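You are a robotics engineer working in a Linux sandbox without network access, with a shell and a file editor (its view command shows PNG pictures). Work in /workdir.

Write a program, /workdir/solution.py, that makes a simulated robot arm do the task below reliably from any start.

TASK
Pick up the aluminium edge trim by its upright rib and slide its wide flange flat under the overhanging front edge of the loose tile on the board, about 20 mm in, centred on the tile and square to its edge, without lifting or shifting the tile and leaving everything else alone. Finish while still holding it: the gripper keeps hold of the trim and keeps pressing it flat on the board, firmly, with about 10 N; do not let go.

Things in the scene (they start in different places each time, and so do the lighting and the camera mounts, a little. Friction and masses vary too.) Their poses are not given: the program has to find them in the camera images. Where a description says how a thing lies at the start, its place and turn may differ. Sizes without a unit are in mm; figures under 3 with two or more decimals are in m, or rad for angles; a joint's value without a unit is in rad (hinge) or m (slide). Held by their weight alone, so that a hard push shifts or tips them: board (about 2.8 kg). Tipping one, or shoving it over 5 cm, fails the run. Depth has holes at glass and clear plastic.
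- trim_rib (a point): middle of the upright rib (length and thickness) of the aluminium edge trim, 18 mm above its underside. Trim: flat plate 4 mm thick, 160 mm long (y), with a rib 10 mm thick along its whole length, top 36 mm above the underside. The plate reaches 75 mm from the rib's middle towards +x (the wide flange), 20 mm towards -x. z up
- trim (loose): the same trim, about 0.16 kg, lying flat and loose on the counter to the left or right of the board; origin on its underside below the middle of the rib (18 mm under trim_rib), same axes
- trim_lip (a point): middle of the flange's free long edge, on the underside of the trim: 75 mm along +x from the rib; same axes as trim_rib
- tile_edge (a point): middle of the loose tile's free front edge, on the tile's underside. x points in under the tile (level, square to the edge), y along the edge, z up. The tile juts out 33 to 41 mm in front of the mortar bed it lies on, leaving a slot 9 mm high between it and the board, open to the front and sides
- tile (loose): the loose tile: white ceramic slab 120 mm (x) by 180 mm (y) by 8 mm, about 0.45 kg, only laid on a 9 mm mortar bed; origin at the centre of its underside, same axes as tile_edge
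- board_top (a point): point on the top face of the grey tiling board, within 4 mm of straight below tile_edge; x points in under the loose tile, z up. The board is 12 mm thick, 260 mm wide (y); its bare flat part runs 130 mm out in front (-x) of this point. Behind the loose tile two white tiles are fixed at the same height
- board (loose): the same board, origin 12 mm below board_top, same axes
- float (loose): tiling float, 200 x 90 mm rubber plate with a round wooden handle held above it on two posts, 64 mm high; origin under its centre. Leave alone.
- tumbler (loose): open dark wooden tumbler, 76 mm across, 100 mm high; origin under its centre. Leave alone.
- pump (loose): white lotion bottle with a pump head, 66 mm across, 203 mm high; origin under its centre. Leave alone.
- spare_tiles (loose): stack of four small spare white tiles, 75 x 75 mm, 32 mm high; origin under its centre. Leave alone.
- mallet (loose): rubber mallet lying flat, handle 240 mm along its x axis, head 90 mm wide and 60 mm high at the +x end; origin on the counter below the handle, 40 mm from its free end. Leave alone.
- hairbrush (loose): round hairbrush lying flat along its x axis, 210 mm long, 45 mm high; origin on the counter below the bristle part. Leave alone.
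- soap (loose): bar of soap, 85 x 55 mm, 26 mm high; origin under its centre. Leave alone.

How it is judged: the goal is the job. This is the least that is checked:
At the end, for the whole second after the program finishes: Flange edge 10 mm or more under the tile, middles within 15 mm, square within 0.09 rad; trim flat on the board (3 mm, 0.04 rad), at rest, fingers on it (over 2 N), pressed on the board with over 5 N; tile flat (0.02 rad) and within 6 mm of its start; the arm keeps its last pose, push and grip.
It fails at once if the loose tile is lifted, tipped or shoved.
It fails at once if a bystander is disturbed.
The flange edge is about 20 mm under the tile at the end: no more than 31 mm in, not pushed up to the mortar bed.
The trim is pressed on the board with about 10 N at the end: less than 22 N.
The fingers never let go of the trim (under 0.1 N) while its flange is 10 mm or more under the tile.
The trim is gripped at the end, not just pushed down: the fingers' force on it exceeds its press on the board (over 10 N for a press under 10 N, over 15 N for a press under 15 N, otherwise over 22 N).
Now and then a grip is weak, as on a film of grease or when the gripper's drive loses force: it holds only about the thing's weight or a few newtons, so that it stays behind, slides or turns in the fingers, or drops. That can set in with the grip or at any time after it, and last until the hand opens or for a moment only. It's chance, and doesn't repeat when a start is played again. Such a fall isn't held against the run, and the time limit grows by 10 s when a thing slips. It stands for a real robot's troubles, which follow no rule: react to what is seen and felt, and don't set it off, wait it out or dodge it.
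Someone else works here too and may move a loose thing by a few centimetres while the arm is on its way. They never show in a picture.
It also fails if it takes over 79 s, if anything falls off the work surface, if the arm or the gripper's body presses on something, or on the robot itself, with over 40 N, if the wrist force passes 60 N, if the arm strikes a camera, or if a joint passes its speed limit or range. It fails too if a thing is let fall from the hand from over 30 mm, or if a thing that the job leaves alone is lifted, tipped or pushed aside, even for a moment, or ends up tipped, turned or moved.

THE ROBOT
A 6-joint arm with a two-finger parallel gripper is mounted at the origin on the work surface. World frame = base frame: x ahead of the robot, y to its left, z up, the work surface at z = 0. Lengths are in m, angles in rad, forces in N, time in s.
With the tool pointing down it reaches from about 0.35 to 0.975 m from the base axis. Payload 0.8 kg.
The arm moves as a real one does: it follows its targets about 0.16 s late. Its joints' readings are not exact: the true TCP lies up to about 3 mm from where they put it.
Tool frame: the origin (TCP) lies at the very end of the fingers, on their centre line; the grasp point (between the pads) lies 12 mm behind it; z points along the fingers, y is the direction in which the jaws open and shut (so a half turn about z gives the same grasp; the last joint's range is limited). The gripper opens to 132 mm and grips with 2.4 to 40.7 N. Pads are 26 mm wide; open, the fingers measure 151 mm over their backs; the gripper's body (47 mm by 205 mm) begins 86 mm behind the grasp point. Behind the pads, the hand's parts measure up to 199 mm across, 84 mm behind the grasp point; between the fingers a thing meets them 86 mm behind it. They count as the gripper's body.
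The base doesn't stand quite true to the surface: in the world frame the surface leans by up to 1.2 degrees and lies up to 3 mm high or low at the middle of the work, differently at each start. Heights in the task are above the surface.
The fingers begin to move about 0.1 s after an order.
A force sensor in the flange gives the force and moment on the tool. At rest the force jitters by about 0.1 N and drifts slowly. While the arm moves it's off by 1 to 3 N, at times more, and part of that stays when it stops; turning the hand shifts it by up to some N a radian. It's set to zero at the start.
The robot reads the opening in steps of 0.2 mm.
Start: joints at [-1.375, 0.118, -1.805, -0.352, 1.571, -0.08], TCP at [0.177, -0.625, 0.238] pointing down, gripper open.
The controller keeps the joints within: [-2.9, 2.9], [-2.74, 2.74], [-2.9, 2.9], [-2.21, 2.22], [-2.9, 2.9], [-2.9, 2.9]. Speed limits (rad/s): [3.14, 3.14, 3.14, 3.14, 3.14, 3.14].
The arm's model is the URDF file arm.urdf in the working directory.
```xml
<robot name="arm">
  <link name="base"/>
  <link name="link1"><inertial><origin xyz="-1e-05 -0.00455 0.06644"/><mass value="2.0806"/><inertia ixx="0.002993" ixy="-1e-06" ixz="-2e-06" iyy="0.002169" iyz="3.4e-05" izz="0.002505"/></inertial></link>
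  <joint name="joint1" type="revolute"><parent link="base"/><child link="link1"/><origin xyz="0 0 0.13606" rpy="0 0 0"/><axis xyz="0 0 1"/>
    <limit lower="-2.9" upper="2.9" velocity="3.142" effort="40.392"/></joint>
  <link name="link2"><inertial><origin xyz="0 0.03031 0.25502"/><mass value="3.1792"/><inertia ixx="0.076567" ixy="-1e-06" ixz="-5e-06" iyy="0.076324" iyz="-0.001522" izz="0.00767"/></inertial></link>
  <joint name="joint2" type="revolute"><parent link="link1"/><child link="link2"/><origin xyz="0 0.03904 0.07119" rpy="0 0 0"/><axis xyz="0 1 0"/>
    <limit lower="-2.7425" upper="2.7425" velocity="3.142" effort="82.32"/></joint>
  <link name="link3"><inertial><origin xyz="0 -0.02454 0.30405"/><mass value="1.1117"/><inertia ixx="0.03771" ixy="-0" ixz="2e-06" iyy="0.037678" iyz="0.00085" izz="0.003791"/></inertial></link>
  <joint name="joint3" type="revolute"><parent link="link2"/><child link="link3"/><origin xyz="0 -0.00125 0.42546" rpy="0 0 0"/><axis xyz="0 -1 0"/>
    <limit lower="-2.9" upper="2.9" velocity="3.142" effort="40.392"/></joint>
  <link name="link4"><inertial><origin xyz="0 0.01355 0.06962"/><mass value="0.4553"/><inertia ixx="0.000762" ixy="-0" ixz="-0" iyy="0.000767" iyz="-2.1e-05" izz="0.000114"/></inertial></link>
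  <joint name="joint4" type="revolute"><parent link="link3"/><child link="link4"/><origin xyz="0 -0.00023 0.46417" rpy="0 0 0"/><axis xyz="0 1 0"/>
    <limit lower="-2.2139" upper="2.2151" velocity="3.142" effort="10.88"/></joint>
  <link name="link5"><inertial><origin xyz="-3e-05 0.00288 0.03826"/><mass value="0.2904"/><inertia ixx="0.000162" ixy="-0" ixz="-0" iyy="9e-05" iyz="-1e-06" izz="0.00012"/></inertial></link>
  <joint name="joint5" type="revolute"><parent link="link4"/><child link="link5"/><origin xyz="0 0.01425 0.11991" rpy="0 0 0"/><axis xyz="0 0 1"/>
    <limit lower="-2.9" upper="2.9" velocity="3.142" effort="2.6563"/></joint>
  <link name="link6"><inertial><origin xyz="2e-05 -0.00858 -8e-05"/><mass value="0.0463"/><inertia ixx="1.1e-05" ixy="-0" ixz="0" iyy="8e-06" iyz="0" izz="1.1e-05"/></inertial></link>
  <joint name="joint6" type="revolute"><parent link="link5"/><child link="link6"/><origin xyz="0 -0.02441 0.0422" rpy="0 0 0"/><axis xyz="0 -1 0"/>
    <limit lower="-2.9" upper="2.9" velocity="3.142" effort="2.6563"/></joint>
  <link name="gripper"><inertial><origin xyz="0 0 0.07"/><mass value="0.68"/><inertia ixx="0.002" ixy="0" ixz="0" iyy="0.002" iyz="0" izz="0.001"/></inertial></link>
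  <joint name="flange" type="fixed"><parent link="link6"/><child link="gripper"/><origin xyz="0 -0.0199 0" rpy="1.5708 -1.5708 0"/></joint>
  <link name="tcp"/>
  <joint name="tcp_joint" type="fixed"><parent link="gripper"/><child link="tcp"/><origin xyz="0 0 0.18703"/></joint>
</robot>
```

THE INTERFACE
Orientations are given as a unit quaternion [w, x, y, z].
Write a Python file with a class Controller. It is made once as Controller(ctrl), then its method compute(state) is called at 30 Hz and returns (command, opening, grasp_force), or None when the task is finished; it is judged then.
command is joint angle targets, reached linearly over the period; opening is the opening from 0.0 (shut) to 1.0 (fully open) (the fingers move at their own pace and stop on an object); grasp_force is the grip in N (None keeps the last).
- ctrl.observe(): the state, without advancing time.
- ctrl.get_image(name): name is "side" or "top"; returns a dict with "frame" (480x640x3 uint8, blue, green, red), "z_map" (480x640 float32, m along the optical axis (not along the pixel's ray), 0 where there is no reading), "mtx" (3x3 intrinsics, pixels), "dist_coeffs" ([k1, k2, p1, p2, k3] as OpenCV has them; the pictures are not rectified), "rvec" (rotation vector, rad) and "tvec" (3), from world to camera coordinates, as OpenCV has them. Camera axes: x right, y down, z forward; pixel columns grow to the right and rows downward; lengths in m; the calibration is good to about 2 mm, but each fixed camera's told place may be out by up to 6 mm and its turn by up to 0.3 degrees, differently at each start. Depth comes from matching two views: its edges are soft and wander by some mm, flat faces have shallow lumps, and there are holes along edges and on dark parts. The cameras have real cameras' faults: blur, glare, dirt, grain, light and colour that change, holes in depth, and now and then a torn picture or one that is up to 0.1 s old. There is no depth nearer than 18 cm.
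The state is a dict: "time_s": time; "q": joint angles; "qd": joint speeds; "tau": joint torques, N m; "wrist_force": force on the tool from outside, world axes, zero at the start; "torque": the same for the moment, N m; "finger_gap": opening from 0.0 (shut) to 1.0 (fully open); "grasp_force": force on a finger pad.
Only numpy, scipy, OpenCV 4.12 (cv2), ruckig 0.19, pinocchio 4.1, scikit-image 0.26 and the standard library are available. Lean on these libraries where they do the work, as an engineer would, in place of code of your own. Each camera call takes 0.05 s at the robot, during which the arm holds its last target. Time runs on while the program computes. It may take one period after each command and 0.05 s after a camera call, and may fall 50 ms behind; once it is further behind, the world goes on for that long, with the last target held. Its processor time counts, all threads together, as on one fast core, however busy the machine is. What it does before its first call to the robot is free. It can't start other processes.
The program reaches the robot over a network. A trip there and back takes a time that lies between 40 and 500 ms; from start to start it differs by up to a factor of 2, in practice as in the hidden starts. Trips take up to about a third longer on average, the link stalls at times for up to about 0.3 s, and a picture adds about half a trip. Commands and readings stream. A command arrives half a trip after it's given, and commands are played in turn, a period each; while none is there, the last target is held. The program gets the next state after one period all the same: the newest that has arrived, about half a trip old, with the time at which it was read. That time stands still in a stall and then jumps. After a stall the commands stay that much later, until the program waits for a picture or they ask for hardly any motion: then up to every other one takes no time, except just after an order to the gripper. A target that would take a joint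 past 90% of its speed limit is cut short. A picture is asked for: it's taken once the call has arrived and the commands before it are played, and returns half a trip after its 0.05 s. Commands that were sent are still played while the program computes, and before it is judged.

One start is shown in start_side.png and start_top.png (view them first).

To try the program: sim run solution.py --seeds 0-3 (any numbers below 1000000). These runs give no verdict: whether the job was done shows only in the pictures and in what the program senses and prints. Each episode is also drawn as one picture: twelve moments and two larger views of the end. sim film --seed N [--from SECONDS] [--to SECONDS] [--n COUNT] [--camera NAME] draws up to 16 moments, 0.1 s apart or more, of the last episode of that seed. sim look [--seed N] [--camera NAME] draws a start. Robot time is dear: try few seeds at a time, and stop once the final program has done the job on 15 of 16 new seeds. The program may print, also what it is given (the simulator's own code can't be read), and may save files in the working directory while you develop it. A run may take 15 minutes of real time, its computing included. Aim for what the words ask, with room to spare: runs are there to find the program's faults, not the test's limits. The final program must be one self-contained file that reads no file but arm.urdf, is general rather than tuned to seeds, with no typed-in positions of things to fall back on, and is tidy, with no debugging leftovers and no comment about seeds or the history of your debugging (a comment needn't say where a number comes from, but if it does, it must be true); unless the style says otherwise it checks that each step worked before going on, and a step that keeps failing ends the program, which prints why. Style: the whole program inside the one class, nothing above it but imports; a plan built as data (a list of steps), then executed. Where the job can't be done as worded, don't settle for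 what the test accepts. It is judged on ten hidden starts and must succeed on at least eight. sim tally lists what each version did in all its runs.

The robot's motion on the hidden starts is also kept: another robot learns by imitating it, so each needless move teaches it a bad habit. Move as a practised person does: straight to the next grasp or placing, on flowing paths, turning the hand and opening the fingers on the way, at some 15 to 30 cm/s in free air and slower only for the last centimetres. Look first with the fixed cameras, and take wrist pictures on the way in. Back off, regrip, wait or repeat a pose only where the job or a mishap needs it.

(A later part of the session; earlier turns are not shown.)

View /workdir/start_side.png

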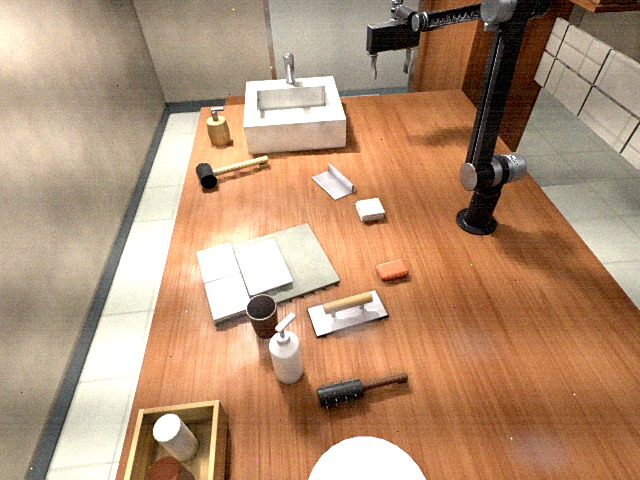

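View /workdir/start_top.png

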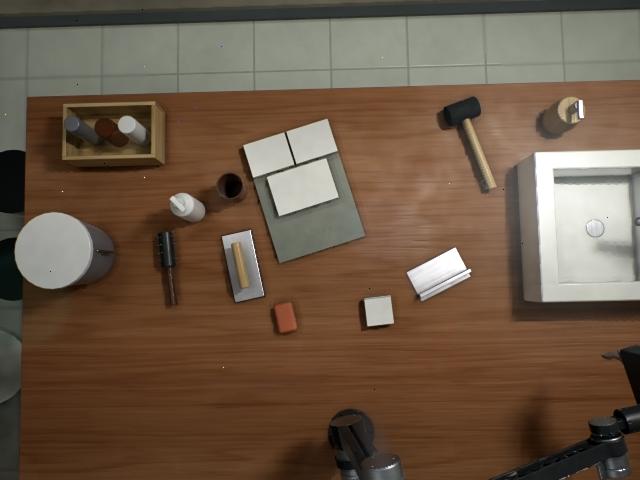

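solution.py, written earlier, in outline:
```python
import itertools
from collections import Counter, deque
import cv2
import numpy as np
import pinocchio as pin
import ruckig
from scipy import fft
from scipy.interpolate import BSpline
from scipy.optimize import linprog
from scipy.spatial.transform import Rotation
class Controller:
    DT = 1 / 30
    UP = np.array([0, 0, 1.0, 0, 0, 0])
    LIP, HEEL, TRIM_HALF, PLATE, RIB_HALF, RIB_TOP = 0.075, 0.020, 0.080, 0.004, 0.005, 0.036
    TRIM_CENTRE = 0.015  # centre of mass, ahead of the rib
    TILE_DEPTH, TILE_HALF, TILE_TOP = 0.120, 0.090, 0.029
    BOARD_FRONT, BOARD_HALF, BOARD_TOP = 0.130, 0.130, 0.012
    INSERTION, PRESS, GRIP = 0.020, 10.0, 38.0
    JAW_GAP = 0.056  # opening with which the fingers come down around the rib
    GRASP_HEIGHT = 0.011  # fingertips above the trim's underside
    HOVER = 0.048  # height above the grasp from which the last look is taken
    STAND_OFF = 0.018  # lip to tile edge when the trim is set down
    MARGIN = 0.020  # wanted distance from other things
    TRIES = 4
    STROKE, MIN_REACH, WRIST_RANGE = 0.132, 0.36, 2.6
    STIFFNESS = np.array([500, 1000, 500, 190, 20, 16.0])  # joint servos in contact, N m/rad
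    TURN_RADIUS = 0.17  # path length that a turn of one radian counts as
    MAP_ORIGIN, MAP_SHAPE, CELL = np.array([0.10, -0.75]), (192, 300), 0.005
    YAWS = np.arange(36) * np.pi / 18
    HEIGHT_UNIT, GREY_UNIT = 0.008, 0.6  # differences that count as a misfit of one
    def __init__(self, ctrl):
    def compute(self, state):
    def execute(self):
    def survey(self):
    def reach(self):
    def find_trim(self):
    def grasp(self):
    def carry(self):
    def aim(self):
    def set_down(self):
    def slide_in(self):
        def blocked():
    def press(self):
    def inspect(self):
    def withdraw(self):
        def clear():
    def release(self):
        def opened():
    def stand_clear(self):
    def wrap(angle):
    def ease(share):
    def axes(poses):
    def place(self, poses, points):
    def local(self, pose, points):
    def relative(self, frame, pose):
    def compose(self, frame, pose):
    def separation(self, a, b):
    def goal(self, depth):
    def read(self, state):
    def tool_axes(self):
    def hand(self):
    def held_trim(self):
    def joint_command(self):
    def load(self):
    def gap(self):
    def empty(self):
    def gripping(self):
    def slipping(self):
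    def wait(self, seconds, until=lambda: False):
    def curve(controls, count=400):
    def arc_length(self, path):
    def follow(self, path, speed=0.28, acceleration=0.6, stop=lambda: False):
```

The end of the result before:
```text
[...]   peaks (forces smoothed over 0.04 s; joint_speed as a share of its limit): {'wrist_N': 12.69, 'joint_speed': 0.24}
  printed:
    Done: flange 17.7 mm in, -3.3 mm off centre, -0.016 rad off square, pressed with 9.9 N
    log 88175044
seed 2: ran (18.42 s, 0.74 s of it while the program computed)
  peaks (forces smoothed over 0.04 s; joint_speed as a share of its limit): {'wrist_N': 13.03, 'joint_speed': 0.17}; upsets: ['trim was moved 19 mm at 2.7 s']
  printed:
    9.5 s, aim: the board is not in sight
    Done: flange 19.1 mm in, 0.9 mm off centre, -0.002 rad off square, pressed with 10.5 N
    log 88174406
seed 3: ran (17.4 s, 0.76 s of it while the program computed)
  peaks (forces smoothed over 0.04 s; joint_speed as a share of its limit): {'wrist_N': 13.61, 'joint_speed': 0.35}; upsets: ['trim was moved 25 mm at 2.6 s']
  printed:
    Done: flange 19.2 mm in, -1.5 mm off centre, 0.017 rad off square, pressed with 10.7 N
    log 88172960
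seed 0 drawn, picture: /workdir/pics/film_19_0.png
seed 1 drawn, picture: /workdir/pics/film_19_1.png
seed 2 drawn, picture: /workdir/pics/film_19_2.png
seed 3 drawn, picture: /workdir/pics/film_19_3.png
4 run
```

```bash
cd /workdir; python3 show.py sp 88173217 88174406 88172960 88175044; cat > dbg.py <<'E'
import pickle,sys,numpy as np,cv2
from solution import Controller,fft
np.set_printoptions(precision=3,suppress=True)
O=[]
for k in sys.argv[1:]:
    D=pickle.load(open(f'log/r{k}.pkl','rb'));I=list(D['I'])
    class K:
        def observe(s): return s.st
        def get_image(s,n):
            while I[0][1]!=n: I.pop(0)
            _,_,p,s.st=I.pop(0);return p
    c=Controller(K());m=c.match
    def mm(pattern,layers):
        terms = [known * term for values, known, allowed in layers for term in (values ** 2 - allowed, values, 1)]
        f= fft.irfft2(np.einsum("aijk,ijk->ajk", pattern, fft.rfft2(np.float32(terms)))).min(0);i,j=np.unravel_index(f.argmin(),f.shape);a=f.min()
        f[max(i-12,0):i+12,max(j-12,0):j+12]=9;print(k,len(layers),a,f.min(),c.cells[i,j])
        if len(layers)==1 and c.opening==0:
            v=cv2.applyColorMap(np.clip((layers[0][0]+1)*40,0,255).astype('u1'),cv2.COLORMAP_TURBO);v[~layers[0][1]]=0;O.append(cv2.resize(v[40:170,90:210],None,fx=3,fy=3))
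        return m(pattern,layers)
    c.match=mm
    try:
        for l in D['L']:
            if c.compute(l[1]) is None: break
    except IndexError: pass
cv2.imwrite('pics/d.png',np.hstack(O[:6]))
E
python3 dbg.py 88173217 88174406 88172960 88175044
```

View /workdir/pics/z.png

View /workdir/pics/p.png

View /workdir/pics/d.png

```text
== 88173217
    fit 1 trim_edges [ 0.4293 -0.2462  0.      2.9251  0.      0.    ] [-0.0007 -0.0012  0.     -0.042 ] 0.76
    fit 1 trim_edges [ 0.4289 -0.2476  0.      2.9326  0.      0.    ] [ 0.     -0.0007  0.      0.005 ] 0.79
  hold [0.    0.    0.011 0.    0.    0.   ]
    fit 2 trim_edges [ 0.4759  0.1024  0.0373 -0.2961  0.0002  0.    ] [ 0.0017  0.0065  0.0013 -0.005 ] 0.74
  hold [ 0.0003 -0.0067  0.011   0.005   0.      0.    ]
  contact -0.4 [-1.2621  0.106   5.3752 -0.2054  0.1399 -0.0198]
  rel [-0.056   0.0006  0.0117 -0.0103 -0.0052  0.0017] [-3.4472  0.1084 11.1065 -0.4141  0.153  -0.059 ] -0.7137195336463487
    fit 2 inserted_trim_edges [ 0.5105  0.0865  0.0159 -0.2944 -0.0052  0.0017] [0.0005 0.     0.0042 0.005 ] 0.68
  rel [-0.0555  0.0007  0.0117 -0.0053 -0.0052  0.0017] [-3.3184  0.1293 11.1937 -0.423   0.1871 -0.056 ] -0.7137195336463487
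  hold [-0.0003 -0.0069  0.011   0.      0.      0.    ]
== 88174406
    fit 1 trim_edges [ 0.4137 -0.3557  0.      4.4043  0.      0.    ] [-0.0013  0.0043  0.      0.041 ] 0.83
    fit 1 trim_edges [ 0.8466 -0.1193  0.029   2.9331  0.      0.    ] [-0.0184 -0.0143  0.     -0.034 ] 0.55
    fit 1 trim_edges [ 0.8561 -0.1182  0.0183  6.1097  0.      0.2552] [-0.0089 -0.0132  0.      0.001 ] 0.36
    fit 1 trim_edges [ 0.4148 -0.3548  0.      4.4068  0.      0.    ] [0. 0. 0. 0.] 0.0
    fit 2 trim_edges [ 0.8523 -0.0866  0.029   2.9001  0.      0.    ] [-0.0127  0.0184  0.     -0.067 ] 0.5
    fit 2 trim_edges [ 0.8538 -0.1182  0.0185  6.1347  0.      0.2578] [-0.0112 -0.0132  0.      0.026 ] 0.36
    fit 2 trim_edges [ 0.4272 -0.3625  0.      4.4128  0.      0.    ] [ 0.0124 -0.0077  0.      0.006 ] 0.78
  hold [0.    0.    0.011 0.    0.    0.   ]
  hold [0.    0.    0.011 0.    0.    0.   ]
    fit 2 trim_edges [ 0.5725 -0.0009  0.037  -0.2416  0.0001  0.0001] [0.0067 0.0018 0.001  0.005 ] 0.69
  hold [-0.0061 -0.0034  0.011  -0.005   0.      0.    ]
  contact -0.3 [-1.3355 -0.4037  5.1023  0.0015  0.1966 -0.0123]
  rel [-0.0566  0.0007  0.0114 -0.0016 -0.0037  0.001 ] [-3.7004  0.1372 10.5032 -0.1836  0.2654 -0.0363] -0.42601093858877914
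    fit 2 inserted_trim_edges [ 0.6016 -0.0109  0.007  -0.2431 -0.0037  0.001 ] [ 0.0007  0.     -0.0044  0.    ] 0.65
  rel [-0.0559  0.0009  0.0114 -0.0016 -0.0037  0.001 ] [-3.5995  0.0707 10.519  -0.1688  0.3013 -0.03  ] -0.42601093858877914
  hold [-0.0067 -0.0035  0.011  -0.005   0.      0.    ]
== 88172960
    fit 1 trim_edges [ 0.4095 -0.2873  0.      5.5971  0.      0.    ] [-0.0005 -0.0023  0.      0.012 ] 0.79
    fit 1 trim_edges [ 0.3963 -0.258   0.      5.6011  0.      0.    ] [-0.0037 -0.003   0.      0.016 ] 0.78
    fit 1 trim_edges [ 0.4121 -0.2686  0.     -0.7151  0.      0.    ] [ 0.0037  0.0112  0.     -0.029 ] 0.48
    fit 2 trim_edges [ 0.3963 -0.2585  0.      5.6011  0.      0.    ] [-0.0037 -0.0035  0.      0.016 ] 0.68
    fit 2 trim_edges [ 0.396  -0.2674  0.     -0.5921  0.      0.    ] [-0.0124  0.0124  0.      0.094 ] 0.58
  hold [0.    0.    0.011 0.    0.    0.   ]
    fit 2 trim_edges [ 0.5397 -0.0801  0.0347  0.031   0.0001 -0.0002] [ 0.     -0.0018 -0.0013 -0.012 ] 0.68
  hold [0.0001 0.0018 0.011  0.012  0.     0.    ]
  contact 0.8 [-1.2986  0.3357  5.1954  0.0579  0.1589 -0.0016]
  rel [-0.0569 -0.0033  0.0126 -0.0045 -0.0042 -0.0011] [-3.0197  0.5968 10.6904  0.1484  0.2563  0.0237] -0.4481231948983328
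    fit 2 inserted_trim_edges [ 0.5775 -0.079   0.0092  0.0654 -0.0042 -0.0011] [ 0.001   0.0018 -0.0034  0.022 ] 0.65
  rel [-0.0558 -0.0015  0.0126  0.0175 -0.0042 -0.0011] [-3.0203  0.553  10.6759  0.1619  0.2525  0.0073] -0.4481231948983328
  hold [-0.001   0.0001  0.011  -0.01    0.      0.    ]
== 88175044
    fit 1 trim_edges [0.4005 0.405  0.     2.9321 0.     0.    ] [ 0.0005  0.      0.     -0.035 ] 0.79
    fit 1 trim_edges [0.7404 0.0554 0.029  3.4177 0.     0.    ] [ 0.0004  0.0054  0.     -0.073 ] 0.52
    fit 1 trim_edges [0.7344 0.0544 0.023  6.5983 0.2578 0.0813] [-0.0056  0.0044  0.     -0.034 ] 0.4
    fit 1 trim_edges [0.406  0.4035 0.     2.8916 0.     0.    ] [ 0.0025  0.      0.     -0.038 ] 0.74
  hold [0.    0.    0.011 0.    0.    0.   ]
    fit 2 trim_edges [ 0.4437 -0.0649  0.036   0.2684 -0.0001  0.0003] [-0.0037  0.0108  0.      0.    ] 0.78
  hold [ 0.0007 -0.0114  0.011   0.      0.      0.    ]
  contact 1.8 [-1.6278  0.164   5.4851  0.1792  0.0452  0.0018]
  rel [-0.0563 -0.0017  0.0135  0.0013 -0.0015 -0.0075] [-2.9295 -0.4398  9.8514  0.277   0.0935  0.0005] 0.21332548775076207
    fit 2 inserted_trim_edges [ 0.4832 -0.069   0.0199  0.2554 -0.0015 -0.0075] [-0.0005 -0.0018  0.0064 -0.017 ] 0.72
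  rel [-0.0573 -0.0033  0.0135 -0.0157 -0.0015 -0.0075] [-2.8846 -0.7102  9.9092  0.3224  0.091   0.0104] 0.21332548775076207
  hold [ 0.0018 -0.0097  0.011   0.017   0.      0.    ]
88173217 1 -0.5583968 0.31740087 [0.57  0.075 0.   ]
88173217 2 -0.8355299 -0.2330466 [ 0.43  -0.245  0.   ]
88173217 2 -0.09663059 -0.022421198 [0.79 0.07 0.  ]
88173217 1 -0.15722547 0.22070748 [0.57 0.07 0.  ]
88174406 1 -0.517425 0.040401477 [ 0.655 -0.035  0.   ]
88174406 2 -0.62917686 -0.28584772 [ 0.415 -0.36   0.   ]
88174406 2 -0.32405505 -0.18553658 [ 0.865 -0.105  0.   ]
88174406 1 -0.5400231 0.073683545 [ 0.655 -0.035  0.   ]
88174406 2 -0.32536268 -0.1833869 [ 0.865 -0.105  0.   ]
88174406 1 -0.09146973 0.2632449 [ 0.66  -0.035  0.   ]
9.5 s, aim: the board is not in sight
88174406 1 -0.121258415 0.28736302 [ 0.66 -0.03  0.  ]
88172960 1 -0.5693672 0.28081828 [ 0.635 -0.08   0.   ]
88172960 2 -0.9139166 -0.3952767 [ 0.41  -0.285  0.   ]
88172960 2 -0.38101482 -0.26077175 [ 0.4   -0.255  0.   ]
88172960 1 -0.533332 0.20422038 [ 0.635 -0.07   0.   ]
88172960 2 -0.3810113 -0.25730008 [ 0.4   -0.255  0.   ]
88172960 1 -0.189713 0.3760696 [ 0.635 -0.07   0.   ]
88175044 1 -0.5001346 0.18770997 [ 0.54  -0.055  0.   ]
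88175044 2 -0.7976537 -0.2717106 [0.4   0.405 0.   ]
88175044 2 -0.27883682 -0.2582582 [0.74 0.05 0.  ]
88175044 1 -0.20878662 0.16991483 [ 0.54 -0.06  0.  ]
```

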